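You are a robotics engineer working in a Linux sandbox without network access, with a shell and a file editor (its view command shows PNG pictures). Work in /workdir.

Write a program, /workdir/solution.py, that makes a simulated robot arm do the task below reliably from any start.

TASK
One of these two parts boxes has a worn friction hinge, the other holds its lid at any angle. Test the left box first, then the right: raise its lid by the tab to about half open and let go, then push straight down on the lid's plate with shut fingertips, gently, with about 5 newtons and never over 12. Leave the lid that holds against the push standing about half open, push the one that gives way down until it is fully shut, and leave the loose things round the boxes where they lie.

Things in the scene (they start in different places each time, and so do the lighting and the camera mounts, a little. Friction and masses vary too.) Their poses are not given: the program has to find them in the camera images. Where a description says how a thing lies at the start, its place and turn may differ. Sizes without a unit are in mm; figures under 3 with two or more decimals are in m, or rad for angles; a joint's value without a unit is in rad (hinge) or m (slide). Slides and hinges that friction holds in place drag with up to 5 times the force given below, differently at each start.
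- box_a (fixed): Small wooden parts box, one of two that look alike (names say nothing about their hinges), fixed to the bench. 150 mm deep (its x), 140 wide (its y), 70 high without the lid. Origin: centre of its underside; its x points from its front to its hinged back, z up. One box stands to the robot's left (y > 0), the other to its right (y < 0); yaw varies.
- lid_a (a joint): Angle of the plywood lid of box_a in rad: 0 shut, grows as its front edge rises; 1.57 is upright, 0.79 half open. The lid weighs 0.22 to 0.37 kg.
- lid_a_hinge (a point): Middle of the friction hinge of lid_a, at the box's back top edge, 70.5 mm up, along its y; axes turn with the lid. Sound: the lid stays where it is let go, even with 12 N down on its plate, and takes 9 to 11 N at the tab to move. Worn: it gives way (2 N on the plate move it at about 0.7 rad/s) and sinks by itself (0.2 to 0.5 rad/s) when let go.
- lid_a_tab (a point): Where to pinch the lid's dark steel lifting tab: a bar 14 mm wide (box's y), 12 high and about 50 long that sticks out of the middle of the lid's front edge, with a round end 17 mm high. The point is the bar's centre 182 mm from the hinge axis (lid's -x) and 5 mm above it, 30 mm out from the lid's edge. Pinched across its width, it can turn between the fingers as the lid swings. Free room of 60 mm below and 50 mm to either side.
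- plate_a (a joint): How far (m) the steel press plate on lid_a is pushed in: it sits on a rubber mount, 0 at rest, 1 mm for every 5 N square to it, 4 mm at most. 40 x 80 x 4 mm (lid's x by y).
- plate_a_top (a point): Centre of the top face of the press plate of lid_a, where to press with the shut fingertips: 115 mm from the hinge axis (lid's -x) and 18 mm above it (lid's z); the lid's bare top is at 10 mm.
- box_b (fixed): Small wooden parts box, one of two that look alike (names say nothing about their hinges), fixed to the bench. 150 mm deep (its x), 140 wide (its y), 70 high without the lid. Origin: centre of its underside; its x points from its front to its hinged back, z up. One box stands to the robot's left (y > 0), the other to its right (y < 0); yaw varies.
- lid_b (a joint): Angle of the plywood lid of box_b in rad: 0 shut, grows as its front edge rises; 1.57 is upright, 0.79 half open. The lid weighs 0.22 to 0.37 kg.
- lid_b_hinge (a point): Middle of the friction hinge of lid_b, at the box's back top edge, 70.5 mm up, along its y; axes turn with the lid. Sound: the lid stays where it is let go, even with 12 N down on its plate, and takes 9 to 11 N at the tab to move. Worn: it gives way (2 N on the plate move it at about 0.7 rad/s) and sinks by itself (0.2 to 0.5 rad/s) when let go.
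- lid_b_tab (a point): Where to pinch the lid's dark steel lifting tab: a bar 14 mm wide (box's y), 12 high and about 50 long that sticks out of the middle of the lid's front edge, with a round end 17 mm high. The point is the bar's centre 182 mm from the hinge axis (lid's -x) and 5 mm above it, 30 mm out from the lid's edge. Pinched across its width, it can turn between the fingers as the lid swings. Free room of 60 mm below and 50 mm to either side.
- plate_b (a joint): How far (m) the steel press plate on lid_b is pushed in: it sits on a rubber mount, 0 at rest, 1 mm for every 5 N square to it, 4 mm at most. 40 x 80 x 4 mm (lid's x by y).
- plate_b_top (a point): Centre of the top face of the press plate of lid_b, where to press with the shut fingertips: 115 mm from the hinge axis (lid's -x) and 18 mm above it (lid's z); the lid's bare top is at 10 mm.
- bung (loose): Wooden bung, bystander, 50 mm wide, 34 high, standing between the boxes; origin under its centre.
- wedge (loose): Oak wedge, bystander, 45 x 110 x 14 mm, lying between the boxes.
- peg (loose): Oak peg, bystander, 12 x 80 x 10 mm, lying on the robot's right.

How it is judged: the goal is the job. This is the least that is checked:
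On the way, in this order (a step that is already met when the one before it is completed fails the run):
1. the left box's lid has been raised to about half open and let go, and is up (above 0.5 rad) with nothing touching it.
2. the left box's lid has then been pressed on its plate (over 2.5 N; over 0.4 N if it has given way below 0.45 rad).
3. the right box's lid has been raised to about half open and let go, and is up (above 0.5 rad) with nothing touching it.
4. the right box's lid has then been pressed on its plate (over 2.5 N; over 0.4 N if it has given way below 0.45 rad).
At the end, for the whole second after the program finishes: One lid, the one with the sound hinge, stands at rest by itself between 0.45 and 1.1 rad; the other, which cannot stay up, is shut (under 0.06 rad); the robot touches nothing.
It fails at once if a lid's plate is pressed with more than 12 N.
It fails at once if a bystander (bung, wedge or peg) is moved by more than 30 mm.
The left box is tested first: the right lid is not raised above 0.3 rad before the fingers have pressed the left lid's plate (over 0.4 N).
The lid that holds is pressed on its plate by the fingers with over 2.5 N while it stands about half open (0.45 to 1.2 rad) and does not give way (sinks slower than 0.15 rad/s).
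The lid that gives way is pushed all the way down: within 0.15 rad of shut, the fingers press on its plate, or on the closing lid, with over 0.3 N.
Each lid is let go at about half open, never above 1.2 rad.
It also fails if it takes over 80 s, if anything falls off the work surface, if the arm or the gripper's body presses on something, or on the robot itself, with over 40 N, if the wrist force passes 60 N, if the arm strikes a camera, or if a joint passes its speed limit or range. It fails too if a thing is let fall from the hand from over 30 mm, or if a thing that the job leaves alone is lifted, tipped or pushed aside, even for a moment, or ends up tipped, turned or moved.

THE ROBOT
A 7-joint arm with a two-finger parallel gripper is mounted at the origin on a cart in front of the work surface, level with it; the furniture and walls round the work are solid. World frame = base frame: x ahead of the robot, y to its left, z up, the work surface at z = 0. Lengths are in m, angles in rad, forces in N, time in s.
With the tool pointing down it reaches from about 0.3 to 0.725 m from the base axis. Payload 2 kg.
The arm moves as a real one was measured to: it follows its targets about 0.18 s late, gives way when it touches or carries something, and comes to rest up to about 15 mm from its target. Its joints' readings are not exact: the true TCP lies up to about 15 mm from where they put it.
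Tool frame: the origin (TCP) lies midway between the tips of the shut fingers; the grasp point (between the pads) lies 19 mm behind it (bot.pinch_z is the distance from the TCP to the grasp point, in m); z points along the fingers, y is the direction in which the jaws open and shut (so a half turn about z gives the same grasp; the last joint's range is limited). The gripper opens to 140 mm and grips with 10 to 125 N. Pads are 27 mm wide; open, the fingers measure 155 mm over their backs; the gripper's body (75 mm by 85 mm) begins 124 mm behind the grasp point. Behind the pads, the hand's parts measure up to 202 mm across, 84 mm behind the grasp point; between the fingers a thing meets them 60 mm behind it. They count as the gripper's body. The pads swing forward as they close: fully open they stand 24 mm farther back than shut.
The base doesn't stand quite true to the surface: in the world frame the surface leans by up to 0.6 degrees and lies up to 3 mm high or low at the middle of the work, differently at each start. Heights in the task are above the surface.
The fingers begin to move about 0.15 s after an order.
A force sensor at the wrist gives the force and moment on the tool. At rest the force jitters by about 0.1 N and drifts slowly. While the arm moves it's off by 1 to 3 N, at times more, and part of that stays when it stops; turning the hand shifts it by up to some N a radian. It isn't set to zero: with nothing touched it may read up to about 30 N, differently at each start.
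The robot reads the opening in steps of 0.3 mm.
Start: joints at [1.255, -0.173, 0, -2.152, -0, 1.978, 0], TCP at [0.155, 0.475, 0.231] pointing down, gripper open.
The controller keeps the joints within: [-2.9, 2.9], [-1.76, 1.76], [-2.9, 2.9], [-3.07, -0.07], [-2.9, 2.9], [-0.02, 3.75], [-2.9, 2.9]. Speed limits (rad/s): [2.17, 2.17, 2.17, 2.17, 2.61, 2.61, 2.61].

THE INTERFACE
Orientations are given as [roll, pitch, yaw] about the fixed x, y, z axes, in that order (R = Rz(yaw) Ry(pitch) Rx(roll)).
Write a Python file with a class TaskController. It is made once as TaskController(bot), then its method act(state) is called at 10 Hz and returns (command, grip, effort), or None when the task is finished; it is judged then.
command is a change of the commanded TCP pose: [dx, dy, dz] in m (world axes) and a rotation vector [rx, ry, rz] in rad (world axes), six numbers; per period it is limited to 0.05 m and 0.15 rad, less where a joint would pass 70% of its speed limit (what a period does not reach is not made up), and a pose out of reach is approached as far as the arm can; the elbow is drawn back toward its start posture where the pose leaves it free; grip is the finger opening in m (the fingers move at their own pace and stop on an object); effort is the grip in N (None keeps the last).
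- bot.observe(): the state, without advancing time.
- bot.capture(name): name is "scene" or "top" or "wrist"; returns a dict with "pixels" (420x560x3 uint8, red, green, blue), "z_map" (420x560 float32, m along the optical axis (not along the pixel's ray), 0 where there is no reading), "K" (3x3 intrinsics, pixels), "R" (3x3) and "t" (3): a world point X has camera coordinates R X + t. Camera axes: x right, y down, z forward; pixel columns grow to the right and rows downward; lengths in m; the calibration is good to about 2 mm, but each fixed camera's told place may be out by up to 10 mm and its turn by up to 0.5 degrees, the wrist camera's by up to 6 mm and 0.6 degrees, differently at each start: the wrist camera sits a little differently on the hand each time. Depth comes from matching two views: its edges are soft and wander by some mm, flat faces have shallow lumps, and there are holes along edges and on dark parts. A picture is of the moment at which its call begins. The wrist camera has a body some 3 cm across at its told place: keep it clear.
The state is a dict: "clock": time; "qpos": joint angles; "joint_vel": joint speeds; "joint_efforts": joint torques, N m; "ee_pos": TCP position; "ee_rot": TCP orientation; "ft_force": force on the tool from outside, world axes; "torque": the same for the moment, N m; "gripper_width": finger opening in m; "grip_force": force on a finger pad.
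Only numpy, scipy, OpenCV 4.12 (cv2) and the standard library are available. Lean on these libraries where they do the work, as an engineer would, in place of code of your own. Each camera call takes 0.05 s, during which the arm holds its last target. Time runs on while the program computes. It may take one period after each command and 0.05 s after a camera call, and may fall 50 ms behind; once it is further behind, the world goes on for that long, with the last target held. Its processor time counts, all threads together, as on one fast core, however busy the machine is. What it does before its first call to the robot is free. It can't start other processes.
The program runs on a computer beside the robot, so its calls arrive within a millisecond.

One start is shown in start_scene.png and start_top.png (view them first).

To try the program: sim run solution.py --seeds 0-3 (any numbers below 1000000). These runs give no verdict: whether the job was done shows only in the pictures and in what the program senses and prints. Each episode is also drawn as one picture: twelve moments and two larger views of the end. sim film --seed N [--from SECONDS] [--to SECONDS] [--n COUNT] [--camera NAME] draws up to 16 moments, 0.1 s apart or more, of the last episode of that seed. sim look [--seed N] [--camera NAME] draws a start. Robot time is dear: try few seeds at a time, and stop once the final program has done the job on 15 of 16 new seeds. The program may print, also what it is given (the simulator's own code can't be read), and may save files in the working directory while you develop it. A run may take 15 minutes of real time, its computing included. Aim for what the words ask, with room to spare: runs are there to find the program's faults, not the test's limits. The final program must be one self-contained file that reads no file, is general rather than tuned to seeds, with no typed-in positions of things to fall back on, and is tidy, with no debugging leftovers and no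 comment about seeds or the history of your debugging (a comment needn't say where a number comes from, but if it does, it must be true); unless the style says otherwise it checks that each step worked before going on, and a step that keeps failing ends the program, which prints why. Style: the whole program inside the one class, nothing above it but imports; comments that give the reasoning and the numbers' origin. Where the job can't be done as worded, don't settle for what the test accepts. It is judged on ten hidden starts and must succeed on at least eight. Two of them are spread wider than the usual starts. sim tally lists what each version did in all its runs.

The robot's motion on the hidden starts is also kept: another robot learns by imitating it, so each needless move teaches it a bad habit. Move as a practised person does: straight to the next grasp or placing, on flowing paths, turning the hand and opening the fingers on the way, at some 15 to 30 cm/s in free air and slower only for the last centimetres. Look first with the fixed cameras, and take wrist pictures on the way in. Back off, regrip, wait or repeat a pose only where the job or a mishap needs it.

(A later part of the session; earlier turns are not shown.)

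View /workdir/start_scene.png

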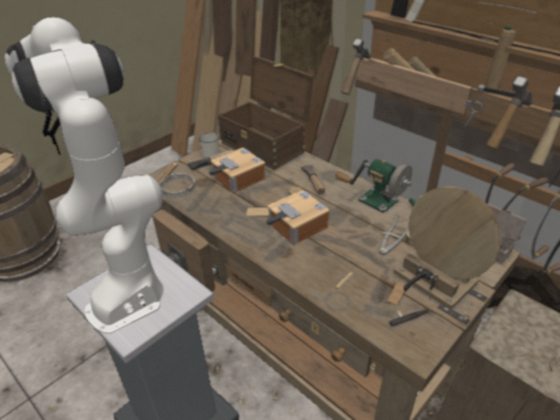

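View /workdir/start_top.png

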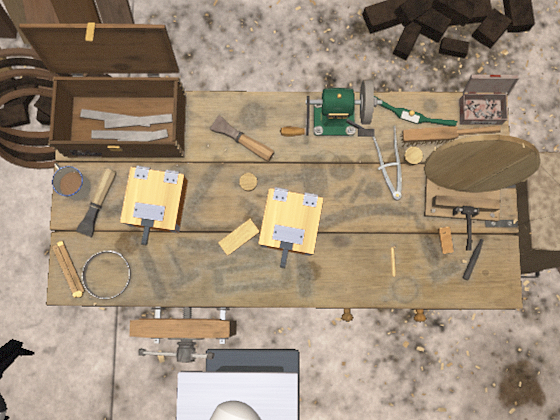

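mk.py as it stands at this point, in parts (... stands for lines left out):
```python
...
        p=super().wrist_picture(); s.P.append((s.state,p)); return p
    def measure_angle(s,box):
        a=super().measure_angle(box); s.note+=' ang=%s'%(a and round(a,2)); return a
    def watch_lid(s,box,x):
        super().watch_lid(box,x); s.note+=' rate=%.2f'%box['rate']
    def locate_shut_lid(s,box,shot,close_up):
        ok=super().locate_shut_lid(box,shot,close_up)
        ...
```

```bash
cd /workdir; python3 - <<'E'
import re
s=open('solution.py').read()
def swap(name,new):
    global s
    m=re.search(r'    def %s\(.*?(?=\n    (def |@|# ---))'%name,s,re.S) or re.search(r'    def %s\(.*'%name,s,re.S)
    s=s[:m.start()]+new.strip('\n')+'\n'+s[m.end():]
swap('reach_tab','''
    def reach_tab(self, box, rise):
        """One curve that ends straight down round the tab, corrected by pictures on the way."""
        start, start_yaw = self.ref, self.yaw
        goal, yaw = self.pinch_point(box, box["angle"]), box["yaw"]
        across = (goal - start) * [1, 1, 0]
        lead_out = [start + rise / 2 * self.UP, start + rise * self.UP] if rise else [start + across / 2]
        lead_in = np.clip(np.linalg.norm(across), 0.03, 0.18) * self.UP

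        def path(u):
            return self.bezier([start, *lead_out, goal + lead_in, goal + lead_in / 3, goal], u)

        # A lid left standing by a slip was located while it was shut, and needs no pictures.
        look_at = [] if box["angle"] > 0 else [0.18, 0.14, 0.11, 0.08]      # m from the goal
        sightings = 0 if look_at else 1
        for u in self.glide_steps(path):
            if np.linalg.norm(self.state["ee_pos"] - start) > rise / 8:
                self.grip = self.OPENING    # once the tips are off the last plate
            yield self.command(path(u), start_yaw + (yaw - start_yaw) * self.ease(u / 0.7))
            if look_at and np.linalg.norm(self.state["ee_pos"] - goal) < look_at[0]:
                look_at.pop(0)
                sightings += self.locate_shut_lid(box, self.wrist_picture(), close_up=True)
            if not sightings and not look_at:
                return False
            # New estimates are blended in, so that the path does not jump.
            goal = goal + 0.5 * (self.pinch_point(box, box["angle"]) - goal)
            yaw += 0.5 * (box["yaw"] - yaw)
        return (yield from self.settle(self.pinch_point(box, box["angle"])))
''')
swap('swing_up','''
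    def swing_up(self, box):
        """Carry the tab along its arc with the hand upright; the tab turns between the pads."""
        angle = held = box["angle"]
        rate = lead = 0.0
        for _ in range(50):
            # Under load the soft arm trails by 0.1 to 0.2 rad, so the target goes that much further.
            trailing = self.held_angle(box, self.past_ref(self.LAG)) - held
            lead += 0.5 * (trailing - lead)
            left = max(0.0, self.HALF_OPEN + lead - angle)
            rate = min(rate + 0.3, np.clip(4.0 * left, 0.15, 0.9))      # 0.9 rad/s is 17 cm/s
            angle += rate * self.PERIOD
            yield self.command(self.pinch_point(box, angle), trim=False)
            if not self.has_tab() or np.linalg.norm(self.force()) > 45.0:
                return False
            before, held = held, self.held_angle(box, self.state["ee_pos"])
            # The lid goes on rising for the 0.15 s that the fingers take to start opening.
            if held + 1.5 * (held - before) > self.HALF_OPEN:
                return True
        return False
''')
swap('let_go','''
    def let_go(self, box):
        """Open, hop off the tab to above the plate and shut the fingers, watching the lid.

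        A worn lid can be down in 1.6 s, so the hand heads for where the plate is going to be.
        """
        self.grip = self.OPENING
        yield self.command(self.ref, trim=False)
        box.update(angle=self.HALF_OPEN, rate=0.0, time=self.now(), sightings=[], gives=False)
        velocity = np.zeros(3)
        for step in range(30):
            if step >= 1:
                self.watch_lid(box)
                # The fingers need 0.25 s to close to the tab's width; by then they are over it.
                if self.tip_height_over_lid(box) > 0.004:
                    self.grip = 0.0
            angle = self.expected_angle(box, self.LAG)
            offset = self.press_point(box, angle) - self.ref
            gap = np.linalg.norm(offset[:2])
            if self.grip == 0.0 and gap < 0.012 and len(box["sightings"]) >= 2:
                return
            # The height kept over the plate shrinks with the gap, more steeply than the lid.
            offset[2] += 0.008 + min(1.3 * gap, 0.04 * np.sin(angle))
            velocity += self.limit(self.limit(4.0 * offset, 0.18) - velocity, 0.08)
            yield self.command(self.ref + velocity * self.elapsed(), trim=step >= 3)
        raise self.Failure(f"lost sight of the {box['name']} lid after letting go")
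''')
swap('push_plate','''
    def push_plate(self, box):
        """Push down until 5 N are borne: by the hinge, or by the box under the shut lid."""
        shut = self.press_point(box, 0.0)[2]
        speed, borne = 0.06, 0.0
        last_time, last_tip = self.state["clock"] - self.PERIOD, self.state["ee_pos"][2]
        for _ in range(100):
            tip = self.state["ee_pos"][2]
            tip_speed = max(0.0, (last_tip - tip) / (self.state["clock"] - last_time))
            last_time, last_tip = self.state["clock"], tip

            clearance = tip - self.press_point(box, self.expected_angle(box))[2]
            if clearance > 0.015 and self.state["clock"] >= box["time"] + self.PERIOD:
                self.watch_lid(box)
            # The pictures place the plate to about 3 mm: well below that, it has given way.
            box["gives"] |= clearance < -0.008
            angle = self.expected_angle(box, self.LAG)
            room = self.ref[2] - self.press_point(box, angle)[2]

            # Anything that may be solid is met at a creep. A lid that gives way takes 3 to 4 N
            # to move 7 cm/s faster than it sinks by itself.
            sinking = box["rate"] * self.PRESS_R * np.cos(angle)
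            top_speed = sinking + (0.07 + 3.0 * max(room, 0.0) if box["gives"]
                                   else np.clip(3.0 * (room - 0.002), self.CREEP, 0.08))
            top_speed = min(top_speed, speed + (0.06 if room > 0 else 0.02),
                            np.clip(3.5 * (self.ref[2] - shut - 0.002), self.CREEP, 0.15))

            # The push counts as the mean of the force and of its part square to the plate, so
            # that on a sloping lid both are within 1 N of the 5 N wanted.
            force = self.force()
            touching = clearance < 0.008 or box["gives"]
            push = (np.linalg.norm(force) + force @ self.lid_normal(box, angle)) / 2
            push = push if force[2] > (1.0 if touching else 4.0) else 0.0
            speed = top_speed
            if push:
                # Travel that is commanded but not yet made will add force, unless the lid yields.
                pending = self.past_ref(0.15)[2] - self.ref[2] - 0.15 * tip_speed
                lack = self.PRESS_FORCE - push - self.STIFFNESS * pending
                speed = np.clip(tip_speed + 0.5 * lack / self.STIFFNESS / self.PERIOD,
                                -0.05, top_speed)

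            # The tips go straight down, and follow the plate's arc as far as the lid yields.
            angle = min(angle, self.press_angle(box, tip - tip_speed * self.LAG))
            target = self.ref + 0.6 * (self.press_point(box, angle) - self.ref)
            target[2] = self.ref[2] - speed * self.elapsed()
            yield self.command(target, trim=not touching)

            # 5 mm/s at the plate is 0.06 rad/s: the lid is at rest.
            steady = push > 0.88 * self.PRESS_FORCE and tip_speed < 0.005
            borne = borne + self.PERIOD if steady else 0.0
            if borne > 0.45:
                break
        else:
            raise self.Failure(f"the push on the {box['name']} lid's plate never met 5 N")

        angle = self.measure_angle(box)
        if angle is None:
            angle = self.press_angle(box, self.state["ee_pos"][2])
        box.update(angle=angle, holds=angle > 0.45)
        if not (angle < 0.06 or 0.45 < angle < 1.1):
            raise self.Failure(f"the {box['name']} lid is stuck at {angle:.2f} rad")
''')
swap('held_angle','''
    def held_angle(self, box, tcp):
        """Lid angle at which a hand at tcp holds the tab."""
        arm = tcp + self.PINCH_DEPTH * self.UP - box["hinge"]
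        return (np.arctan2(arm[2], -arm @ self.heading(box["yaw"]))
                - np.arctan2(self.TAB_MIDDLE, self.PINCH_R))
''')
swap('watch_lid','''
    def watch_lid(self, box):
        """Add a sighting of the released lid, and fit its angle and sinking rate."""
        time = self.now()
        angle = self.measure_angle(box)
        if angle is None:
            return
        box["sightings"].append((time, angle))
        box.update(angle=angle, time=time)
        # Sightings of a lid at rest differ by up to 0.04 rad as the camera moves.
        drop = box["sightings"][0][1] - angle
        if drop > 0.045:
            times, angles = np.transpose(box["sightings"][-3:])
            box["rate"] = max(0.0, -np.polyfit(times - time, angles, 1)[0])
        box["gives"] |= drop > 0.085
''')
swap('bezier','''
    def bezier(points, u):
        points = np.array(points)
        while len(points) > 1:
            points = (1 - u) * points[:-1] + u * points[1:]
        return points[0]
''')
s=s.replace("PAD_HALF_WIDTH = 0.0135     # a sloping plate is met by the edge of the 27 mm pads","TIP_HALF_WIDTH = 0.011      # a sloping plate is met by the tips' edge; found by touch").replace("self.PAD_HALF_WIDTH","self.TIP_HALF_WIDTH")
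s=s.replace("braking=0.15","braking=0.25").replace("GRIP_EFFORT = 40.0 ","GRIP_EFFORT = 35.0 ").replace("HALF_OPEN = 0.80","HALF_OPEN = 0.79").replace("rise = 0.13 ","rise = 0.17 ")
s=s.replace('''        on_tab = evidence[window][tab] > 0
        # The top camera's depth blurs much of the thin tab away; the wrist camera's does not.
        if on_tab.mean() < (0.75 if close_up else 0.1):
            return False
''','''        on_tab, off_tab = evidence[window][tab] > 0, evidence[window][tab] < 0
        # The top camera's depth blurs much of the thin tab away; the wrist camera's does not.
        if on_tab.mean() < (0.5 if close_up else 0.1) or (close_up and off_tab.mean() > 0.2):
            return False
''')
open('solution.py','w').write(s)
m=open('mk.py').read().replace("watch_lid(s,box,x)","watch_lid(s,box)").replace("watch_lid(box,x)","watch_lid(box)")
open('mk.py','w').write(m)
E
python3 mk.py; sim run dbg.py --seeds 1-2 | tee o.txt; for n in $(grep -oP 'log \K\d+' o.txt); do python3 lg.py $n | awk '!/reach_tab/ || /loc=|ang=/' | cut -c1-190 > log_$n.txt; done; cat log_$(grep -oP 'log \K\d+' o.txt|head -1).txt
```

```bash
cd /workdir; cat log_$(grep -oP 'log \K\d+' o.txt|tail -1).txt
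```

```text
seed 1: ran (18.35 s)
  peaks (forces smoothed over 0.04 s; joint_speed as a share of its limit): {'wrist_N': 14.16, 'joint_speed': 0.41}
  printed:
    left lid gave way and is shut (0.00 rad)
    right lid holds (0.81 rad)
    log 1756 t 17.1
seed 2: ran (18.65 s)
  peaks (forces smoothed over 0.04 s; joint_speed as a share of its limit): {'wrist_N': 14.09, 'joint_speed': 0.35}
  printed:
    left lid holds (0.75 rad)
    right lid gave way and is shut (0.00 rad)
    log 451 t 17.4
seed 1 drawn, picture: /workdir/pics/film_12_1.png
seed 2 drawn, picture: /workdir/pics/film_12_2.png
2 run
t phase | ref(box xyz) | pos | trim | F | r,h-tip pinch-angle| w gf tilt
 0.00 reach_tab  -586    87   163 | -592.3   88.3  163.0 |   0   0   0 |   6.2  -9.4  -5.0 | 0.26 618 | 140 140.0   0  0.1  loc=True [ 506.  -154.3   56.5] 0.098 loc=True [488.8 224.8  59.2]
 1.70 reach_tab  -203     4    77 | -262.1    4.5  129.6 |   6  -0  -1 |   0.7 -13.2  -5.2 | 0.47 298 |  46 46.0   0  0.4  loc=False [488.8 224.8  59.2] -0.429
 1.85 reach_tab  -201     8    49 | -245.9    8.8  101.4 |   7   1  -1 |   1.9 -10.9  -1.9 | 0.41 271 |  46 46.0   0  0.1  loc=True [499.2 206.8  66.4] -0.429
 2.00 reach_tab  -191     4    31 | -222.4    7.4   79.3 |   7   2  -2 |  -0.2 -10.7  -5.6 | 0.37 241 |  46 46.0   0 -0.1  loc=True [497.4 207.6  65.8] -0.399
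 2.15 reach_tab  -187     1    15 | -205.6    2.4   56.6 |   8   3  -3 |  -0.5  -9.2  -5.6 | 0.30 217 |  46 46.0   0 -0.1  loc=True [497.8 208.5  65.5] -0.399
 2.80 settle     -185     0    -8 | -181.1   -1.3   -8.3 |   4   8  -2 |  -0.7 -10.7  -4.6 | -0.00 181 |  46 46.0   0 -0.0 
 2.90 pinch      -185     0    -8 | -182.0   -0.1  -10.4 |   4   8  -2 |  -0.5  -0.0  -0.4 | -0.01 182 |   0 46.0   0 -0.0 
 3.00 pinch      -185     0    -8 | -182.9    0.9  -10.8 |   4   8  -2 |  -0.5  -0.3  -0.0 | -0.01 183 |   0 46.0   0  0.0 
 3.10 pinch      -185     0    -8 | -183.3    1.5  -10.9 |   4   8  -2 |  -0.3  -0.1  -0.1 | -0.02 183 |   0 36.2   0  0.1 
 3.20 swing_up   -185    -0    -2 | -183.4   -0.0  -10.9 |   4   8  -2 |  -3.4  -6.2  17.5 | -0.02 183 |   0 12.6  38  0.2 
 3.30 swing_up   -184     0     9 | -183.6   -0.2  -10.5 |   4   8  -2 |  -0.4  -1.1  -0.5 | -0.01 184 |   0 12.6  34  0.4 
 3.40 swing_up   -181    -0    25 | -183.5   -0.1  -10.5 |   4   8  -2 |  -1.2  -1.5  -0.7 | -0.01 184 |   0 12.6  34  0.4 
 3.50 swing_up   -177    -0    41 | -183.4    0.1   -9.9 |   4   8  -2 |  -2.1  -2.5  -3.1 | -0.01 183 |   0 12.6  34  0.4 
 3.60 swing_up   -171     0    57 | -183.0    0.0   -5.7 |   4   8  -2 |  -0.8  -1.8  -8.1 | 0.01 183 |   0 12.6  34  0.6 
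 3.70 swing_up   -164     0    72 | -182.1   -0.2    3.2 |   4   8  -2 |  -1.6  -2.7  -8.9 | 0.06 183 |   0 12.6  34  0.9 
 3.80 swing_up   -156    -0    86 | -179.9   -0.5   16.2 |   4   8  -2 |  -1.0  -2.6  -7.8 | 0.13 182 |   0 12.6  34  1.3 
 3.90 swing_up   -147     0   100 | -176.1   -0.9   31.6 |   4   8  -2 |  -3.3  -3.3  -8.2 | 0.22 182 |   0 12.6  34  1.5 
 4.00 swing_up   -136     0   113 | -170.6   -1.3   47.7 |   4   8  -2 |  -3.3  -2.9  -8.0 | 0.31 181 |   0 12.6  34  1.7 
 4.10 swing_up   -124     0   124 | -163.6   -1.7   63.3 |   4   8  -2 |  -3.8  -3.1  -6.6 | 0.41 181 |   0 12.6  34  1.8 
 4.20 swing_up   -116     0   131 | -155.4   -2.1   78.2 |   4   8  -2 |  -3.0  -3.4  -6.8 | 0.50 180 |   0 12.6  35  1.9 
 4.30 swing_up   -112    -0   134 | -145.3   -2.6   93.1 |   4   8  -2 |  -1.4  -1.6  -7.1 | 0.60 180 |   0 12.6  35  1.7 
 4.40 let_go     -112    -0   134 | -134.9   -2.9  105.9 |   4   8  -2 |  -2.5  -1.7  -4.4 | 0.70 180 |  46 12.6  35  1.4 
 4.50 let_go     -104    -0   134 | -126.9   -3.2  114.4 |   4   8  -2 |  -2.3  -2.0  -3.8 | 0.76 180 |  46 12.6  35  1.3 
 4.60 let_go      -80    -0   134 | -121.1   -2.1  119.3 |   4   8  -2 |   0.3  -0.9  -0.3 | 0.80 179 |  46 22.5   0  1.1  ang=0.8 rate=0.00
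 4.75 let_go      -68    -0   132 | -108.6    5.2  129.1 |   4   8  -2 |  -0.4   0.3   0.7 | 0.89 179 |   0 46.0   0  0.0  ang=0.78 rate=0.00
 4.90 push_plat   -68    -0   117 |  -91.2    7.0  133.5 |   6   7  -2 |  -0.6   0.1   0.2 | 0.99 173 |   0 46.0   0 -0.7  ang=0.75 rate=0.17
 5.05 push_plat   -70    -0   103 |  -71.7    4.5  130.7 |   6   6  -1 |  -0.4  -1.0   0.3 | 1.08 161 |   0 23.6   0 -1.0  ang=0.73 rate=0.17
 5.20 push_plat   -71    -0    84 |  -64.8    0.7  119.3 |   6   6  -1 |   0.3  -0.3   0.2 | 1.09 147 |   0  0.0   0 -0.5  ang=0.71 rate=0.13
 5.35 push_plat   -74    -0    71 |  -65.9    0.1  106.1 |   6   6  -1 |   0.1  -1.2   0.2 | 1.04 136 |   0  0.0   0  0.1  ang=0.69 rate=0.13
 5.50 push_plat   -85    -0    63 |  -66.0    2.2   90.9 |   6   6  -1 |   0.1  -0.6  -0.0 | 0.98 123 |   0  0.0   0  0.1 
 5.60 push_plat   -93     0    55 |  -67.3    2.6   79.9 |   6   6  -1 |  -0.6   0.4   3.1 | 0.92 115 |   0 -0.0   2  0.2 
 5.70 push_plat   -96    -0    46 |  -71.1    3.3   71.6 |   6   6  -1 |  -0.9  -1.7   4.1 | 0.84 110 |   0 -0.0   2  0.3 
 5.80 push_plat  -100     0    38 |  -77.4    3.8   63.1 |   6   6  -1 |   0.0  -1.6   3.7 | 0.75 109 |   0 -0.0   2  0.5 
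 5.90 push_plat  -103    -0    32 |  -83.0    4.1   54.2 |   6   6  -1 |  -1.1  -1.2   3.3 | 0.65 107 |   0 -0.0   2  0.6 
 6.00 push_plat  -106    -0    28 |  -87.7    4.3   45.2 |   6   6  -1 |  -0.4  -2.2   3.2 | 0.56 105 |   0 -0.0   1  0.6 
 6.10 push_plat  -107     0    25 |  -91.4    4.6   36.8 |   6   6  -1 |   0.5  -0.6   1.5 | 0.47 104 |   0 -0.0   1  0.5 
 6.20 push_plat  -108     0    23 |  -94.0    4.8   30.0 |   6   6  -1 |   0.5   0.1   0.8 | 0.40 103 |   0 -0.0   1  0.4 
 6.30 push_plat  -108     0    21 |  -97.1    4.9   24.9 |   6   6  -1 |   0.6  -0.1  -0.4 | 0.35 104 |   0 -0.0   0  0.5 
 6.40 push_plat  -108     0    19 | -100.5    4.9   21.2 |   6   6  -1 |  -0.4   0.5   0.1 | 0.30 106 |   0 -0.0   0  0.6 
 6.50 push_plat  -108    -0    17 | -102.8    4.9   18.7 |   6   6  -1 |   0.3  -0.3  -0.5 | 0.27 108 |   0 -0.0   0  0.7 
 6.60 push_plat  -108    -0    15 | -103.3    4.9   17.5 |   6   6  -1 |  -0.4  -0.1   2.1 | 0.26 108 |   0  0.0   1  0.7 
 6.70 push_plat  -108    -0    14 | -103.3    4.9   17.4 |   6   6  -1 |  -0.6  -0.8   3.0 | 0.26 108 |   0  0.0   1  0.8 
 6.80 push_plat  -108    -0    12 | -103.3    5.0   17.2 |   6   6  -1 |  -0.7  -0.6   3.3 | 0.26 108 |   0  0.0   2  0.8 
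 6.90 push_plat  -108    -0    11 | -103.3    5.0   17.0 |   6   6  -1 |  -0.8  -0.9   4.5 | 0.26 108 |   0  0.0   2  0.8 
 7.00 push_plat  -108    -0    11 | -103.3    5.0   16.8 |   6   6  -1 |  -0.9  -1.1   5.4 | 0.25 108 |   0  0.0   3  0.8 
 7.10 push_plat  -108     0    12 | -103.3    5.0   16.7 |   6   6  -1 |  -1.0  -1.4   5.9 | 0.25 107 |   0  0.0   3  0.8 
 7.20 push_plat  -108    -0    12 | -103.3    5.0   16.6 |   6   6  -1 |  -1.0  -1.5   5.9 | 0.25 107 |   0  0.0   3  0.8 
 7.30 push_plat  -108     0    12 | -103.3    5.0   16.6 |   6   6  -1 |  -0.9  -1.6   5.9 | 0.25 107 |   0  0.0   3  0.9 
 7.40 push_plat  -108     0    13 | -103.3    5.0   16.6 |   6   6  -1 |  -0.8  -1.6   6.2 | 0.25 107 |   0  0.0   3  0.9 
 7.50 reach_tab   -90   325    35 |  -83.4  327.3   25.6 |   7   2  -2 |  -1.8  -1.0   6.1 | 0.41  92 |   0  0.0   3  0.9  ang=0.0
 8.95 reach_tab  -180    50    78 | -166.7  127.2  114.4 |  -7  -4   1 |   0.1  -1.7  -0.6 | 0.63 210 |  46 46.0   0  1.1  loc=True [ 518.5 -179.1   67.8] 0.098
 9.10 reach_tab  -182    24    59 | -178.0   91.5   99.9 |  -6  -5   1 |   0.4  -3.3  -1.1 | 0.54 211 |  46 46.0   0  1.1  loc=True [ 516.4 -177.4   66.9] 0.098
 9.35 reach_tab  -185     5    28 | -189.8   41.1   77.5 |  -4  -6  -1 |   0.3  -2.8   0.7 | 0.42 210 |  46 46.0   0  0.6  loc=False [ 516.4 -177.4   66.9] 0.098
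 9.50 reach_tab  -184     1    14 | -192.2   14.0   58.9 |  -3  -6  -2 |   0.3  -3.1  -1.3 | 0.33 205 |  46 46.0   0  0.8  loc=True [ 514.4 -177.5   64.8] 0.098
10.15 settle     -185    -0    -8 | -189.5   -3.1   -8.6 |   5  -2  -2 |   1.5  -2.0   0.2 | -0.00 190 |  46 46.0   0  1.4 
10.25 settle     -185    -0    -8 | -188.6   -1.9  -10.6 |   5  -1  -2 |   1.4  -1.9  -0.3 | -0.01 189 |  46 46.0   0  1.4 
10.35 settle     -185    -0    -8 | -187.8   -0.7  -10.9 |   6  -1  -1 |   1.4  -2.1   0.1 | -0.02 188 |  46 46.0   0  1.4 
10.45 pinch      -185    -0    -8 | -187.3    0.2  -11.0 |   6  -1  -1 |  -0.1   0.3   0.2 | -0.02 187 |   0 46.0   0  1.3 
10.55 pinch      -185    -0    -8 | -186.9    0.9  -11.2 |   6  -1  -1 |  -0.1   0.1  -0.5 | -0.02 187 |   0 46.0   0  1.3 
10.65 pinch      -185    -0    -8 | -186.7    1.3  -11.2 |   6  -1  -1 |  -0.0   0.2  -0.5 | -0.02 187 |   0 36.2   0  1.3 
10.75 swing_up   -185    -0    -2 | -186.3    2.8  -11.2 |   6  -1  -1 |  -7.8   1.9  12.2 | -0.02 186 |   0 12.6  38  1.2 
10.85 swing_up   -184    -0     9 | -186.5    2.8  -11.1 |   6  -1  -1 |  -2.2   1.5   1.4 | -0.02 187 |   0 12.6  36  1.2 
10.95 swing_up   -181    -0    25 | -186.4    2.7  -11.0 |   6  -1  -1 |  -2.1   1.8  -1.1 | -0.02 186 |   0 12.6  36  1.2 
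11.05 swing_up   -177     0    41 | -186.3    2.7  -10.8 |   6  -1  -1 |  -2.0   1.2  -7.5 | -0.02 186 |   0 12.6  36  1.1 
11.15 swing_up   -171     0    57 | -186.2    2.7   -9.4 |   6  -1  -1 |  -2.0  -0.3 -11.7 | -0.01 186 |   0 12.6  35  1.3 
11.25 swing_up   -164    -0    72 | -185.9    2.6   -3.5 |   6  -1  -1 |  -2.3  -0.4 -12.9 | 0.02 186 |   0 12.6  36  1.7 
11.35 swing_up   -156    -0    86 | -185.1    2.4    7.0 |   6  -1  -1 |  -3.7   0.3 -13.4 | 0.08 186 |   0 12.6  36  2.4 
11.45 swing_up   -147    -0   100 | -182.9    2.1   20.9 |   6  -1  -1 |  -5.3  -1.6 -13.3 | 0.16 186 |   0 12.6  36  2.9 
11.55 swing_up   -136     0   113 | -179.2    1.8   36.4 |   6  -1  -1 |  -6.8  -1.8 -11.3 | 0.24 186 |   0 12.6  37  3.2 
11.65 swing_up   -124     0   124 | -173.9    1.5   51.9 |   6  -1  -1 |  -7.5  -2.3 -12.0 | 0.33 186 |   0 12.6  37  3.4 
11.75 swing_up   -112    -0   134 | -167.1    1.2   67.5 |   6  -1  -1 |  -6.8  -2.5 -12.1 | 0.42 185 |   0 12.6  37  3.5 
11.85 swing_up   -104    -0   140 | -158.5    0.8   82.9 |   6  -1  -1 |  -7.9  -1.7 -10.9 | 0.52 185 |   0 12.6  36  3.3 
11.95 swing_up   -100     0   143 | -149.5    0.5   96.3 |   6  -1  -1 |  -7.0  -2.3 -10.5 | 0.60 185 |   0 12.6  36  3.4 
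12.05 swing_up    -96     0   145 | -142.0    0.2  106.0 |   6  -1  -1 |  -7.9  -1.8 -10.2 | 0.67 185 |   0 12.6  36  3.7 
12.15 swing_up    -94     0   146 | -137.1   -0.1  111.6 |   6  -1  -1 |  -9.8  -1.2  -9.7 | 0.71 185 |   0 12.6  37  4.2 
12.25 swing_up    -92     0   148 | -134.4   -0.2  114.7 |   6  -1  -1 | -10.8  -0.7  -8.7 | 0.73 185 |   0 12.6  37  4.6 
12.35 swing_up    -89    -0   149 | -132.7   -0.3  116.5 |   6  -1  -1 | -10.9  -1.1  -8.9 | 0.75 185 |   0 12.6  37  4.9 
12.45 swing_up    -87     0   150 | -131.2   -0.4  118.1 |   6  -1  -1 | -11.5  -0.7  -8.1 | 0.76 185 |   0 12.6  37  5.1 
12.55 swing_up    -84    -0   152 | -129.5   -0.4  119.7 |   6  -1  -1 | -11.4  -0.7  -7.7 | 0.77 185 |   0 12.6  37  5.2 
12.65 let_go      -84    -0   152 | -127.7   -0.5  121.5 |   6  -1  -1 | -11.8  -0.6  -7.6 | 0.78 185 |  46 12.6  37  5.3 
12.75 let_go      -78    -0   147 | -125.9   -0.5  123.2 |   6  -1  -1 | -12.6  -1.1  -7.2 | 0.80 185 |  46 12.6  38  5.3 
12.85 let_go      -65    -0   141 | -120.0   -1.4  125.9 |   6  -1  -1 |  -1.6  -0.5  -2.9 | 0.83 184 |  46 22.5   0  4.7  ang=0.83 rate=0.00
13.00 push_plat   -61     0   129 |  -92.0   -0.3  142.0 |   7  -1  -0 |   0.0  -0.5   2.0 | 1.01 180 |   0 46.0   0  1.8  ang=0.81 rate=0.00
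13.15 push_plat   -59     0   117 |  -76.3    1.6  145.7 |   9  -1  -1 |   0.1   1.2   1.6 | 1.10 176 |   0 46.0   0  0.9  ang=0.82 rate=0.00
13.30 push_plat   -58     0   110 |  -67.8    0.5  134.7 |  10  -1  -2 |   0.7   1.0   0.2 | 1.11 163 |   0 23.6   0  1.0  ang=0.82 rate=0.00
13.45 push_plat   -64    -0   106 |  -62.4   -1.0  118.8 |  11  -1  -2 |  -0.5  -0.9  -0.3 | 1.10 146 |   0  0.0   0  1.3  ang=0.82 rate=0.00
13.60 push_plat   -70    -0   104 |  -59.3   -1.6  106.8 |  11  -1  -2 |  -0.1  -0.4  -1.1 | 1.08 134 |   0  0.0   0  1.5 
13.70 push_plat   -67    -0   102 |  -58.4   -1.9  103.0 |  11  -1  -2 |   0.2   0.1  -1.2 | 1.08 130 |   0  0.0   0  1.5 
13.80 push_plat   -62     0   100 |  -58.2   -2.5  101.8 |  11  -1  -2 |   0.3   0.7   1.8 | 1.07 129 |   0 -0.0   1  1.4 
13.90 push_plat   -59    -0    98 |  -57.8   -2.7  101.5 |  11  -1  -2 |   0.0   0.8   1.4 | 1.08 128 |   0  0.0   1  1.3 
14.00 push_plat   -58    -0    96 |  -57.3   -2.6  101.5 |  11  -1  -2 |  -0.1  -0.0   0.6 | 1.08 128 |   0 -0.0   0  1.2 
14.10 push_plat   -58    -0    94 |  -56.6   -2.3  100.5 |  11  -1  -2 |  -0.2   0.1   1.4 | 1.08 127 |   0 -0.0   1  1.1 
14.20 push_plat   -61    -0    92 |  -55.4   -1.9   99.0 |  11  -1  -2 |   0.3  -0.1   2.6 | 1.08 125 |   0 -0.0   1  1.1 
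14.30 push_plat   -62    -0    90 |  -54.3   -1.8   97.8 |  11  -1  -2 |  -0.1   0.0   2.5 | 1.09 123 |   0 -0.0   1  1.0 
14.40 push_plat   -62    -0    88 |  -53.8   -1.8   97.2 |  11  -1  -2 |  -0.2   0.4   3.2 | 1.09 123 |   0 -0.0   1  0.9 
14.50 push_plat   -63     0    86 |  -53.6   -1.9   96.6 |  11  -1  -2 |  -0.3   1.0   3.7 | 1.09 122 |   0 -0.0   2  0.9 
14.60 push_plat   -63     0    85 |  -53.2   -2.0   96.0 |  11  -1  -2 |   0.3   0.9   4.6 | 1.09 121 |   0 -0.0   2  0.8 
14.70 push_plat   -64    -0    84 |  -52.7   -2.1   95.3 |  11  -1  -2 |   0.3   0.7   5.7 | 1.09 120 |   0 -0.0   2  0.7 
14.80 push_plat   -65     0    83 |  -52.3   -2.2   94.7 |  11  -1  -2 |   0.2   0.7   6.2 | 1.09 120 |   0 -0.0   2  0.6 
14.90 push_plat   -65     0    83 |  -52.0   -2.3   94.2 |  11  -1  -2 |   0.0   0.9   6.8 | 1.09 119 |   0 -0.0   3  0.5 
15.00 push_plat   -65     0    83 |  -51.8   -2.3   93.8 |  11  -1  -2 |   0.1   0.7   7.5 | 1.09 119 |   0 -0.0   3  0.4 
15.10 push_plat   -65    -0    84 |  -51.6   -2.3   93.6 |  11  -1  -2 |  -0.1   0.6   7.6 | 1.09 118 |   0 -0.0   3  0.4 
15.20 push_plat   -65    -0    85 |  -51.6   -2.3   93.6 |  11  -1  -2 |  -0.1   0.7   7.5 | 1.09 118 |   0 -0.0   3  0.4 
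15.30 push_plat   -65     0    86 |  -51.6   -2.3   93.6 |  11  -1  -2 |  -0.2   0.8   7.5 | 1.09 118 |   0 -0.0   3  0.4 
15.40 push_plat   -65    -0    86 |  -51.6   -2.3   93.6 |  11  -1  -2 |   0.1   0.6   7.3 | 1.09 118 |   0 -0.0   3  0.4 
15.50 glide       -65    -0   100 |  -51.5   -2.3   93.6 |  10  -1  -3 |   0.2   0.4   6.9 | 1.09 118 |   0 -0.0   3  0.4  ang=0.81
15.65 glide       -65    -0   115 |  -51.5   -2.3   93.7 |   8  -1  -4 |   0.2   0.4   5.9 | 1.09 119 |   0 -0.0   3  0.3 
15.75 glide       -65    -0   127 |  -51.2   -2.3   94.8 |   7  -0  -4 |   2.4   0.2  -0.8 | 1.10 119 |   0 -0.0   1  0.2 
15.85 glide       -65    -0   136 |  -51.0   -2.5   96.9 |   5  -0  -3 |  -0.1   0.1  -1.1 | 1.11 121 |   0 -0.0   0  0.1 
15.95 glide       -65    -0   142 |  -52.4   -2.8  103.0 |   4   0  -2 |   0.2  -0.4  -1.2 | 1.12 127 |   0 -0.0   0  0.1 
16.05 glide       -65    -0   145 |  -54.3   -2.9  113.6 |   3   0  -1 |  -0.5  -0.3  -1.5 | 1.14 138 |   0 -0.0   0  0.0 
16.15 glide       -65    -0   146 |  -55.7   -2.6  125.3 |   2   1   1 |  -0.6   0.3  -0.2 | 1.16 149 |   0 -0.0   0 -0.1 
16.25 settle      -65    -0   146 |  -56.9   -2.2  134.7 |   1   1   2 |  -0.4   0.6  -0.5 | 1.18 158 |   0 -0.0   0 -0.2 
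16.35 settle      -65    -0   146 |  -57.9   -1.6  140.2 |   0   1   3 |  -0.7  -0.1   0.1 | 1.18 164 |   0 -0.0   0 -0.3 
16.45 settle      -65    -0   146 |  -58.7   -1.2  142.3 |  -1   1   4 |  -0.1   0.3  -0.2 | 1.18 166 |   0 -0.0   0 -0.3 
16.55 settle      -65    -0   146 |  -59.2   -1.0  142.7 |  -2   2   4 |  -0.3   0.3  -0.7 | 1.18 167 |   0 -0.0   0 -0.3 
16.65 settle      -65    -0   146 |  -59.5   -1.1  142.7 |  -3   2   5 |  -0.1   0.2  -0.5 | 1.18 167 |   0 -0.0   0 -0.2 
16.75 settle      -65    -0   146 |  -59.9   -1.1  143.1 |  -4   2   6 |  -0.4   0.3  -0.3 | 1.18 167 |   0 -0.0   0 -0.2 
16.85 settle      -65    -0   146 |  -60.3   -1.2  143.9 |  -5   2   6 |  -0.0   0.2  -0.8 | 1.18 168 |   0 -0.0   0 -0.2 
16.95 settle      -65    -0   146 |  -60.7   -1.2  145.1 |  -6   2   6 |  -0.3   0.0  -0.1 | 1.18 169 |   0 -0.0   0 -0.2 
17.05             -65    -0   146 |  -61.1   -1.1  146.3 |  -6   2   6 |  -0.1   0.1  -0.4 | 1.18 171 |   0 -0.0   0 -0.2
```

```text
t phase | ref(box xyz) | pos | trim | F | r,h-tip pinch-angle| w gf tilt
 0.00 reach_tab  -601   213   147 | -606.4  215.8  146.7 |   0   0   0 |   0.7  -4.2 -16.8 | 0.23 627 | 140 140.0   0  0.1  loc=True [501.8 152.2  75.5] -0.276 loc=True [ 418.6 -180.2   71. 
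 1.80 reach_tab  -212    14    87 | -283.4   33.5  130.2 |   5  -5   1 |  -1.0  -5.6 -16.9 | 0.44 318 |  46 46.0   0  0.5  loc=False [501.8 152.2  75.5] -0.276
 2.05 reach_tab  -191     8    52 | -231.7   18.7  111.2 |   6  -3  -0 |  -0.4  -6.3 -15.7 | 0.47 263 |  46 46.0   0  0.1  loc=True [500.3 143.2  67.8] -0.246
 2.20 reach_tab  -186     3    31 | -208.2    8.1   88.4 |   7  -2  -1 |  -1.1  -4.9 -17.7 | 0.43 232 |  46 46.0   0  0.0  loc=True [499.5 144.   67.1] -0.231
 2.35 reach_tab  -185     1    15 | -194.0    0.7   64.2 |   8  -1  -2 |  -1.0  -5.2 -16.8 | 0.35 209 |  46 46.0   0  0.1  loc=True [499.7 144.9  66.8] -0.231
 3.00 settle     -185     0    -8 | -182.3   -2.6   -9.5 |   4   5  -2 |  -1.0  -5.8 -16.9 | -0.01 182 |  46 46.0   0  0.4 
 3.10 pinch      -185     0    -8 | -183.0   -1.4  -11.0 |   4   5  -2 |   0.2   0.4   0.1 | -0.02 183 |   0 46.0   0  0.5 
 3.20 pinch      -185     0    -8 | -183.5   -0.3  -11.1 |   4   5  -2 |   0.1   0.1   0.8 | -0.02 183 |   0 46.0   0  0.5 
 3.30 pinch      -185     0    -8 | -183.7    0.2  -11.2 |   4   5  -2 |   0.4   0.1   0.6 | -0.02 184 |   0 36.2   0  0.5 
 3.40 swing_up   -185    -0    -2 | -183.7    0.9  -11.2 |   4   5  -2 |  -2.5  -1.8  10.0 | -0.02 184 |   0 12.6  38  0.5 
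 3.50 swing_up   -184     0     9 | -183.8    0.8  -11.2 |   4   5  -2 |  -1.4  -0.0   2.6 | -0.02 184 |   0 12.3  36  0.6 
 3.60 swing_up   -181     0    25 | -183.7    0.8  -11.1 |   4   5  -2 |  -0.7   0.0  -0.6 | -0.02 184 |   0 12.3  36  0.6 
 3.70 swing_up   -177    -0    41 | -183.6    0.9  -10.9 |   4   5  -2 |   0.1   0.4  -7.1 | -0.02 184 |   0 12.3  35  0.6 
 3.80 swing_up   -171    -0    57 | -183.5    0.9   -9.9 |   4   5  -2 |  -0.2   0.8 -10.2 | -0.01 183 |   0 12.3  35  0.7 
 3.90 swing_up   -164     0    72 | -183.1    0.7   -4.3 |   4   5  -2 |  -0.5   1.0 -13.2 | 0.02 183 |   0 12.3  35  1.0 
 4.00 swing_up   -156     0    86 | -182.0    0.3    6.0 |   4   5  -2 |  -0.9   0.9 -13.7 | 0.08 183 |   0 12.3  35  1.6 
 4.10 swing_up   -147    -0   100 | -179.6   -0.3   19.9 |   4   5  -2 |  -2.3  -1.2 -13.2 | 0.15 183 |   0 12.3  35  2.1 
 4.20 swing_up   -136    -0   113 | -175.7   -0.9   35.4 |   4   5  -2 |  -4.0  -0.5 -12.0 | 0.24 182 |   0 12.3  35  2.5 
 4.30 swing_up   -124    -0   124 | -170.2   -1.5   51.0 |   4   5  -2 |  -4.1  -0.3 -11.9 | 0.33 182 |   0 12.3  35  2.7 
 4.40 swing_up   -112    -0   134 | -163.4   -2.1   66.1 |   4   5  -2 |  -5.6  -1.1 -12.3 | 0.42 182 |   0 12.3  35  2.8 
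 4.50 swing_up   -104     0   140 | -154.8   -2.7   81.4 |   4   5  -2 |  -6.7   0.5  -9.9 | 0.52 181 |   0 12.3  35  2.7 
 4.60 swing_up   -100    -0   143 | -145.1   -3.3   95.6 |   4   5  -2 |  -5.2  -0.1  -9.7 | 0.62 181 |   0 12.3  35  2.5 
 4.70 let_go     -100    -0   143 | -136.1   -3.8  106.6 |   4   5  -2 |  -5.9  -0.9  -8.1 | 0.69 181 |  46 12.3  35  2.5 
 4.80 let_go      -92     0   141 | -130.2   -4.2  113.1 |   4   5  -2 |  -6.8  -0.2  -8.3 | 0.74 181 |  46 12.3  35  2.7 
 4.90 let_go      -74     0   135 | -124.4   -3.2  117.1 |   4   5  -2 |  -0.4   0.1  -1.8 | 0.78 180 |  46 22.5   0  2.5  ang=0.77 rate=0.00
 5.05 let_go      -67     0   126 | -102.6    1.0  133.4 |   4   5  -2 |  -0.7   0.4   1.0 | 0.93 179 |   0 46.0   0  0.5  ang=0.77 rate=0.00
 5.20 push_plat   -64     0   114 |  -84.6    0.5  138.2 |   5   5  -3 |   0.6   0.1   0.7 | 1.03 173 |   0 46.0   0 -0.6  ang=0.76 rate=0.00
 5.35 push_plat   -63     0   106 |  -73.5   -2.3  128.8 |   6   5  -3 |   0.5   0.4   0.4 | 1.07 160 |   0 23.6   0 -0.3  ang=0.76 rate=0.00
 5.50 push_plat   -68    -0   102 |  -68.5   -3.5  114.3 |   7   6  -3 |  -0.8  -0.1   0.2 | 1.05 145 |   0  0.0   0  0.2  ang=0.76 rate=0.00
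 5.65 push_plat   -74     0   100 |  -65.7   -2.9  102.6 |   7   6  -3 |   0.1   0.5  -0.4 | 1.03 133 |   0  0.0   0  0.4 
 5.75 push_plat   -73     0    98 |  -65.1   -1.9   98.4 |   7   6  -3 |   0.7  -0.1   0.0 | 1.01 129 |   0  0.0   0  0.5 
 5.85 push_plat   -67    -0    96 |  -65.1   -0.8   97.4 |   7   6  -3 |   0.5  -1.5   2.7 | 1.01 128 |   0 -0.0   1  0.5 
 5.95 push_plat   -65    -0    94 |  -64.8   -0.3   97.2 |   7   6  -3 |   0.2  -0.8   2.4 | 1.01 128 |   0 -0.0   1  0.4 
 6.05 push_plat   -64    -0    92 |  -64.4   -0.2   97.1 |   7   6  -3 |  -0.4  -0.0   2.3 | 1.01 128 |   0 -0.0   0  0.4 
 6.15 push_plat   -64    -0    90 |  -63.6    0.1   96.3 |   7   6  -3 |  -0.1   0.5   2.4 | 1.02 126 |   0 -0.0   1  0.4 
 6.25 push_plat   -66    -0    88 |  -62.6    0.3   94.9 |   7   6  -3 |   0.2  -0.4   3.8 | 1.02 125 |   0 -0.0   1  0.3 
 6.35 push_plat   -66    -0    86 |  -61.9    0.4   94.2 |   7   6  -3 |   0.1   0.1   4.1 | 1.02 124 |   0 -0.0   1  0.3 
 6.45 push_plat   -66    -0    85 |  -61.5    0.6   93.6 |   7   6  -3 |   0.1  -0.7   4.9 | 1.02 123 |   0 -0.0   2  0.3 
 6.55 push_plat   -66    -0    84 |  -61.3    0.8   93.3 |   7   6  -3 |   0.2  -0.8   5.2 | 1.02 123 |   0 -0.0   2  0.2 
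 6.65 push_plat   -66    -0    84 |  -61.2    0.9   92.9 |   7   6  -3 |  -0.1  -1.1   5.6 | 1.02 122 |   0 -0.0   2  0.2 
 6.75 push_plat   -66     0    84 |  -61.0    1.0   92.7 |   7   6  -3 |   0.3  -0.8   5.9 | 1.02 122 |   0 -0.0   2  0.2 
 6.85 push_plat   -67    -0    84 |  -60.9    1.1   92.5 |   7   6  -3 |   0.2  -1.2   6.5 | 1.02 122 |   0 -0.0   2  0.2 
 6.95 push_plat   -66    -0    84 |  -60.8    1.1   92.5 |   7   6  -3 |   0.1  -1.1   6.3 | 1.02 122 |   0 -0.0   2  0.2 
 7.05 reach_tab  -221   355    94 | -216.2  358.7   88.2 |   3   8  -4 |   0.6  -1.2   6.6 | 0.41 239 |   0 -0.0   2  0.2  ang=0.75
 8.60 reach_tab  -189    38    86 | -197.1  105.0  138.0 |  -5  -7  -1 |   0.2   0.7  -0.7 | 0.63 248 |  46 46.0   0  1.4  loc=True [ 413.2 -190.    65.3] -0.683
 8.75 reach_tab  -187    19    62 | -196.6   70.7  116.2 |  -4  -7  -1 |   0.1   0.1  -0.9 | 0.55 235 |  46 46.0   0  1.5  loc=True [ 413.2 -190.    65.1] -0.683
 8.90 reach_tab  -186     8    40 | -195.1   44.7   93.6 |  -3  -7  -2 |  -0.7   0.3   0.8 | 0.47 222 |  46 46.0   0  1.4  loc=False [ 413.2 -190.    65.1] -0.683
 9.15 reach_tab  -184     1    12 | -191.7   13.0   56.9 |  -0  -7  -4 |   0.7  -0.3   0.3 | 0.32 204 |  46 46.0   0  1.0  loc=True [ 410.6 -188.5   63.9] -0.668
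 9.80 settle     -185    -0    -8 | -187.3   -6.7   -9.4 |   5  -0  -3 |  -0.3  -0.1   0.1 | -0.01 187 |  46 46.0   0  0.7 
 9.90 settle     -185    -0    -8 | -187.3   -5.4  -11.5 |   6   1  -3 |  -0.5  -0.0   0.1 | -0.02 187 |  46 46.0   0  0.8 
10.00 settle     -185    -0    -8 | -187.5   -4.0  -11.9 |   6   1  -2 |  -0.9   0.1   0.8 | -0.02 187 |  46 46.0   0  0.8 
10.10 settle     -185    -0    -8 | -187.6   -2.8  -11.8 |   7   2  -1 |  -0.5   0.2   0.1 | -0.02 188 |  46 46.0   0  0.7 
10.20 settle     -185    -0    -8 | -187.2   -1.8  -11.3 |   7   2  -0 |  -0.7  -0.2   0.4 | -0.02 187 |  46 46.0   0  0.7 
10.30 pinch      -185    -0    -8 | -186.4   -1.0  -10.6 |   7   2  -0 |   0.1   0.2  -0.0 | -0.01 186 |   0 46.0   0  0.6 
10.40 pinch      -185    -0    -8 | -185.5   -0.4   -9.9 |   7   2  -0 |  -0.4   0.1   0.3 | -0.01 185 |   0 46.0   0  0.5 
10.50 pinch      -185    -0    -8 | -184.8   -0.1   -9.4 |   7   2  -0 |  -0.3   0.1   0.3 | -0.01 185 |   0 36.2   0  0.4 
10.60 swing_up   -185     0    -2 | -184.7    2.1   -9.0 |   7   2  -0 |   0.3  -2.8   1.2 | -0.01 185 |   0 12.3  37  0.4 
10.70 swing_up   -184    -0     9 | -184.4    1.9   -8.9 |   7   2  -0 |  -3.6   0.8   2.2 | -0.00 184 |   0 12.3  38  0.4 
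10.80 swing_up   -181    -0    25 | -184.4    1.9   -8.8 |   7   2  -0 |  -2.8   0.6   0.2 | -0.00 184 |   0 12.3  38  0.4 
10.90 swing_up   -177    -0    41 | -184.3    1.8   -8.2 |   7   2  -0 |  -1.5   0.7  -3.0 | -0.00 184 |   0 12.3  37  0.4 
11.00 swing_up   -171    -0    57 | -184.0    1.6   -3.7 |   7   2  -0 |  -0.7   1.0  -7.0 | 0.02 184 |   0 12.3  37  0.8 
11.10 swing_up   -164     0    72 | -183.2    1.2    5.4 |   7   2  -0 |  -2.9  -0.4  -7.3 | 0.07 184 |   0 12.3  37  1.4 
11.20 swing_up   -156     0    86 | -181.2    0.6   18.5 |   7   2  -0 |  -2.7   0.5  -6.5 | 0.15 184 |   0 12.3  37  1.9 
11.30 swing_up   -147     0   100 | -177.7    0.0   33.8 |   7   2  -0 |  -4.0  -0.3  -6.5 | 0.23 184 |   0 12.3  37  2.1 
11.40 swing_up   -136     0   113 | -172.5   -0.6   49.8 |   7   2  -0 |  -3.7  -0.7  -5.5 | 0.32 184 |   0 12.3  37  2.2 
11.50 swing_up   -124    -0   124 | -165.8   -1.2   65.3 |   7   2  -0 |  -5.5  -0.0  -6.0 | 0.41 183 |   0 12.3  37  2.2 
11.60 swing_up   -117     0   130 | -157.5   -1.7   80.9 |   7   2  -0 |  -3.9  -0.4  -6.3 | 0.51 183 |   0 12.3  38  2.0 
11.70 swing_up   -113     0   134 | -147.4   -2.2   96.1 |   7   2  -0 |  -4.0   0.5  -5.7 | 0.61 183 |   0 12.3  38  1.6 
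11.80 let_go     -113     0   134 | -137.5   -2.6  108.6 |   7   2  -0 |  -4.1  -0.8  -3.3 | 0.70 184 |  46 12.3  38  1.4 
11.90 let_go     -105    -0   134 | -130.0   -2.9  116.7 |   7   2  -0 |  -4.1  -0.8  -1.7 | 0.76 184 |  46 12.3  38  1.3 
12.00 let_go      -81    -0   134 | -123.8   -2.8  121.6 |   7   2  -0 |  -0.8  -0.3   0.1 | 0.80 183 |  46 22.2   0  1.1  ang=0.8 rate=0.00
12.15 let_go      -68    -0   133 | -108.6   -1.1  130.8 |   7   2  -0 |  -0.6   1.2   0.2 | 0.90 180 |   0 46.0   0 -0.2  ang=0.79 rate=0.00
12.30 push_plat   -64    -0   121 |  -90.3   -0.2  135.3 |   8   2  -1 |   0.2   0.2   1.2 | 1.00 174 |   0 46.0   0 -1.0  ang=0.78 rate=0.00
12.45 push_plat   -62    -0   111 |  -71.6   -0.6  133.3 |   9   2  -1 |   0.7   0.4   1.4 | 1.09 163 |   0 23.6   0 -1.2  ang=0.78 rate=0.00
12.60 push_plat   -62    -0   105 |  -63.2   -1.4  123.8 |   8   3  -1 |   0.3  -0.5   0.3 | 1.11 151 |   0  0.0   0 -0.6  ang=0.77 rate=0.00
12.75 push_plat   -66    -0   102 |  -62.7   -1.9  111.8 |   9   3  -1 |   0.4   1.0   0.6 | 1.08 140 |   0  0.0   0  0.4  ang=0.77 rate=0.00
12.90 push_plat   -68    -0   100 |  -61.9   -1.6  103.9 |   8   3  -0 |  -0.5   0.4  -0.2 | 1.06 132 |   0  0.0   0  0.7 
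13.00 push_plat   -65    -0    98 |  -61.6   -1.1  101.5 |   8   3  -0 |   0.1   0.2   0.2 | 1.05 130 |   0  0.0   0  0.8 
13.10 push_plat   -63    -0    96 |  -62.0   -0.3  100.3 |   8   3  -0 |   0.0   0.6   0.5 | 1.04 129 |   0  0.0   0  0.8 
13.20 push_plat   -62    -0    94 |  -62.2    0.2   99.3 |   8   3  -0 |  -0.3   0.2   0.3 | 1.04 128 |   0  0.0   0  0.8 
13.30 push_plat   -62    -0    92 |  -61.4    0.3   98.3 |   8   3  -0 |  -0.7   0.5   0.7 | 1.04 127 |   0  0.0   0  0.7 
13.40 push_plat   -65    -0    90 |  -60.4    0.0   96.6 |   8   3  -0 |   0.0   0.2   0.4 | 1.04 125 |   0  0.0   0  0.7 
13.50 push_plat   -68    -0    88 |  -59.6   -0.1   94.6 |   8   3  -0 |  -0.1   0.3   0.9 | 1.04 123 |   0  0.0   0  0.7 
13.60 push_plat   -70    -0    86 |  -59.3   -0.1   92.7 |   8   3  -0 |   0.1  -0.2   1.1 | 1.03 121 |   0  0.0   0  0.7 
13.70 push_plat   -72    -0    84 |  -60.1    0.2   90.6 |   8   3  -0 |   0.0  -0.2   1.7 | 1.02 120 |   0 -0.0   0  0.7 
13.80 push_plat   -76     0    82 |  -61.3    0.4   88.1 |   8   3  -0 |  -0.0  -0.2   2.1 | 1.00 118 |   0 -0.0   1  0.8 
13.90 push_plat   -79     0    78 |  -62.6    0.7   85.4 |   8   3  -0 |  -0.2   0.4   2.6 | 0.98 117 |   0 -0.0   1  0.8 
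14.00 push_plat   -81     0    72 |  -64.2    1.0   82.5 |   8   3  -0 |  -0.4  -0.5   2.3 | 0.95 115 |   0 -0.0   1  0.9 
14.10 push_plat   -84     0    66 |  -66.5    1.2   79.5 |   8   3  -0 |   0.4   0.3   2.8 | 0.92 114 |   0 -0.0   1  1.0 
14.20 push_plat   -88     0    59 |  -69.2    1.4   75.8 |   8   3  -0 |  -0.6  -0.2   3.5 | 0.88 113 |   0 -0.0   1  1.0 
14.30 push_plat   -91    -0    52 |  -72.3    1.6   71.2 |   8   3  -0 |  -0.9   1.0   3.6 | 0.83 111 |   0 -0.0   1  1.0 
14.40 push_plat   -95    -0    45 |  -75.9    1.8   65.9 |   8   3  -0 |  -0.5   0.0   3.6 | 0.78 109 |   0 -0.0   1  1.0 
14.50 push_plat   -99     0    38 |  -79.9    2.1   59.7 |   8   3  -0 |  -1.2   0.1   4.2 | 0.71 108 |   0 -0.0   1  1.1 
14.60 push_plat  -102     0    32 |  -83.9    2.3   52.8 |   8   3  -0 |  -1.8   0.5   4.6 | 0.64 107 |   0 -0.0   1  1.1 
14.70 push_plat  -105    -0    28 |  -87.6    2.6   45.4 |   8   3  -0 |  -0.8   0.9   4.2 | 0.56 105 |   0 -0.0   1  1.1 
14.80 push_plat  -107    -0    25 |  -90.6    2.9   38.2 |   8   3  -0 |  -0.6   0.3   2.8 | 0.49 104 |   0 -0.0   1  1.0 
14.90 push_plat  -107     0    23 |  -92.8    3.1   31.9 |   8   3  -0 |   0.6   0.9   1.6 | 0.42 103 |   0 -0.0   1  0.8 
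15.00 push_plat  -108     0    21 |  -94.6    3.2   27.2 |   8   3  -0 |   0.3   0.2   1.1 | 0.37 103 |   0  0.0   0  0.6 
15.10 push_plat  -108     0    19 |  -97.0    2.7   23.5 |   8   3  -0 |  -1.0   0.4   0.9 | 0.33 104 |   0  0.0   0  0.7 
15.20 push_plat  -108     0    17 |  -99.2    2.0   20.8 |   8   3  -0 |  -0.2   1.1   0.3 | 0.30 105 |   0  0.0   0  0.9 
15.30 push_plat  -108    -0    15 | -100.6    1.7   18.8 |   8   3  -0 |  -0.3   0.4   0.6 | 0.28 106 |   0  0.0   0  0.9 
15.40 push_plat  -108    -0    13 | -101.0    1.6   17.7 |   8   3  -0 |  -0.5   0.2   3.4 | 0.27 106 |   0  0.0   1  0.9 
15.50 push_plat  -108    -0    12 | -101.0    1.6   17.7 |   8   3  -0 |  -0.8   0.4   3.9 | 0.27 106 |   0  0.0   2  0.9 
15.60 push_plat  -108     0    11 | -101.0    1.6   17.4 |   8   3  -0 |  -1.1   0.0   4.8 | 0.27 105 |   0  0.0   2  0.9 
15.70 push_plat  -108     0    10 | -101.0    1.6   17.2 |   8   3  -0 |  -1.3   0.1   5.8 | 0.26 105 |   0  0.0   3  0.8 
15.80 push_plat  -108    -0    10 | -101.0    1.7   17.1 |   8   3  -0 |  -1.6   0.2   6.3 | 0.26 105 |   0  0.0   3  0.8 
15.90 push_plat  -108    -0    10 | -101.0    1.7   17.0 |   8   3  -0 |  -1.7   0.2   6.4 | 0.26 105 |   0  0.0   3  0.8 
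16.00 push_plat  -108     0    10 | -101.0    1.7   17.0 |   8   3  -0 |  -1.8  -0.0   6.5 | 0.26 105 |   0  0.0   3  0.8 
16.10 push_plat  -108    -0    10 | -101.0    1.7   17.0 |   8   3  -0 |  -1.8   0.0   6.7 | 0.26 105 |   0  0.0   3  0.8 
16.20 glide      -108    -0    24 | -101.0    1.7   17.0 |   7   3  -2 |  -1.8   0.0   6.6 | 0.26 105 |   0  0.0   3  0.8  ang=0.0
16.35 glide      -108    -0    39 | -101.0    1.7   17.0 |   6   3  -3 |  -1.5   0.2   6.5 | 0.26 105 |   0  0.0   3  0.8 
16.45 glide      -108    -0    51 | -100.7    1.7   18.1 |   5   3  -3 |  -1.9  -0.2   1.4 | 0.27 105 |   0  0.0   1  0.7 
16.55 glide      -108    -0    60 |  -99.4    2.2   21.3 |   4   2  -2 |   0.1  -0.1  -0.8 | 0.31 105 |   0  0.0   0  0.4 
16.65 glide      -108    -0    66 |  -98.8    2.6   28.3 |   3   2  -0 |   0.4   0.3  -0.5 | 0.37 107 |   0  0.0   0  0.0 
16.75 glide      -108    -0    69 |  -99.8    2.7   38.9 |   2   2   1 |  -0.5  -0.7   0.7 | 0.45 113 |   0  0.0   0 -0.1 
16.85 glide      -108    -0    70 | -100.9    2.7   50.4 |   1   1   2 |   0.4   0.1   0.7 | 0.53 119 |   0  0.0   0 -0.3 
16.95 settle     -108    -0    70 | -101.9    2.5   59.8 |   0   1   3 |   0.4   0.4   1.1 | 0.59 125 |   0 -0.0   0 -0.5 
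17.05 settle     -108    -0    70 | -103.0    2.3   65.5 |  -1   1   4 |  -0.3   0.5   1.0 | 0.62 129 |   0  0.0   0 -0.6 
17.15 settle     -108    -0    70 | -103.8    2.0   68.1 |  -2   0   5 |  -0.7   0.1   0.3 | 0.64 132 |   0  0.0   0 -0.6 
17.25 settle     -108    -0    70 | -104.4    1.8   68.9 |  -2  -0   5 |  -0.2   0.4   0.2 | 0.64 133 |   0  0.0   0 -0.5 
17.35            -108    -0    70 | -104.8    1.5   68.9 |  -2  -0   5 |  -0.4   0.6   0.2 | 0.64 133 |   0  0.0   0 -0.4
```

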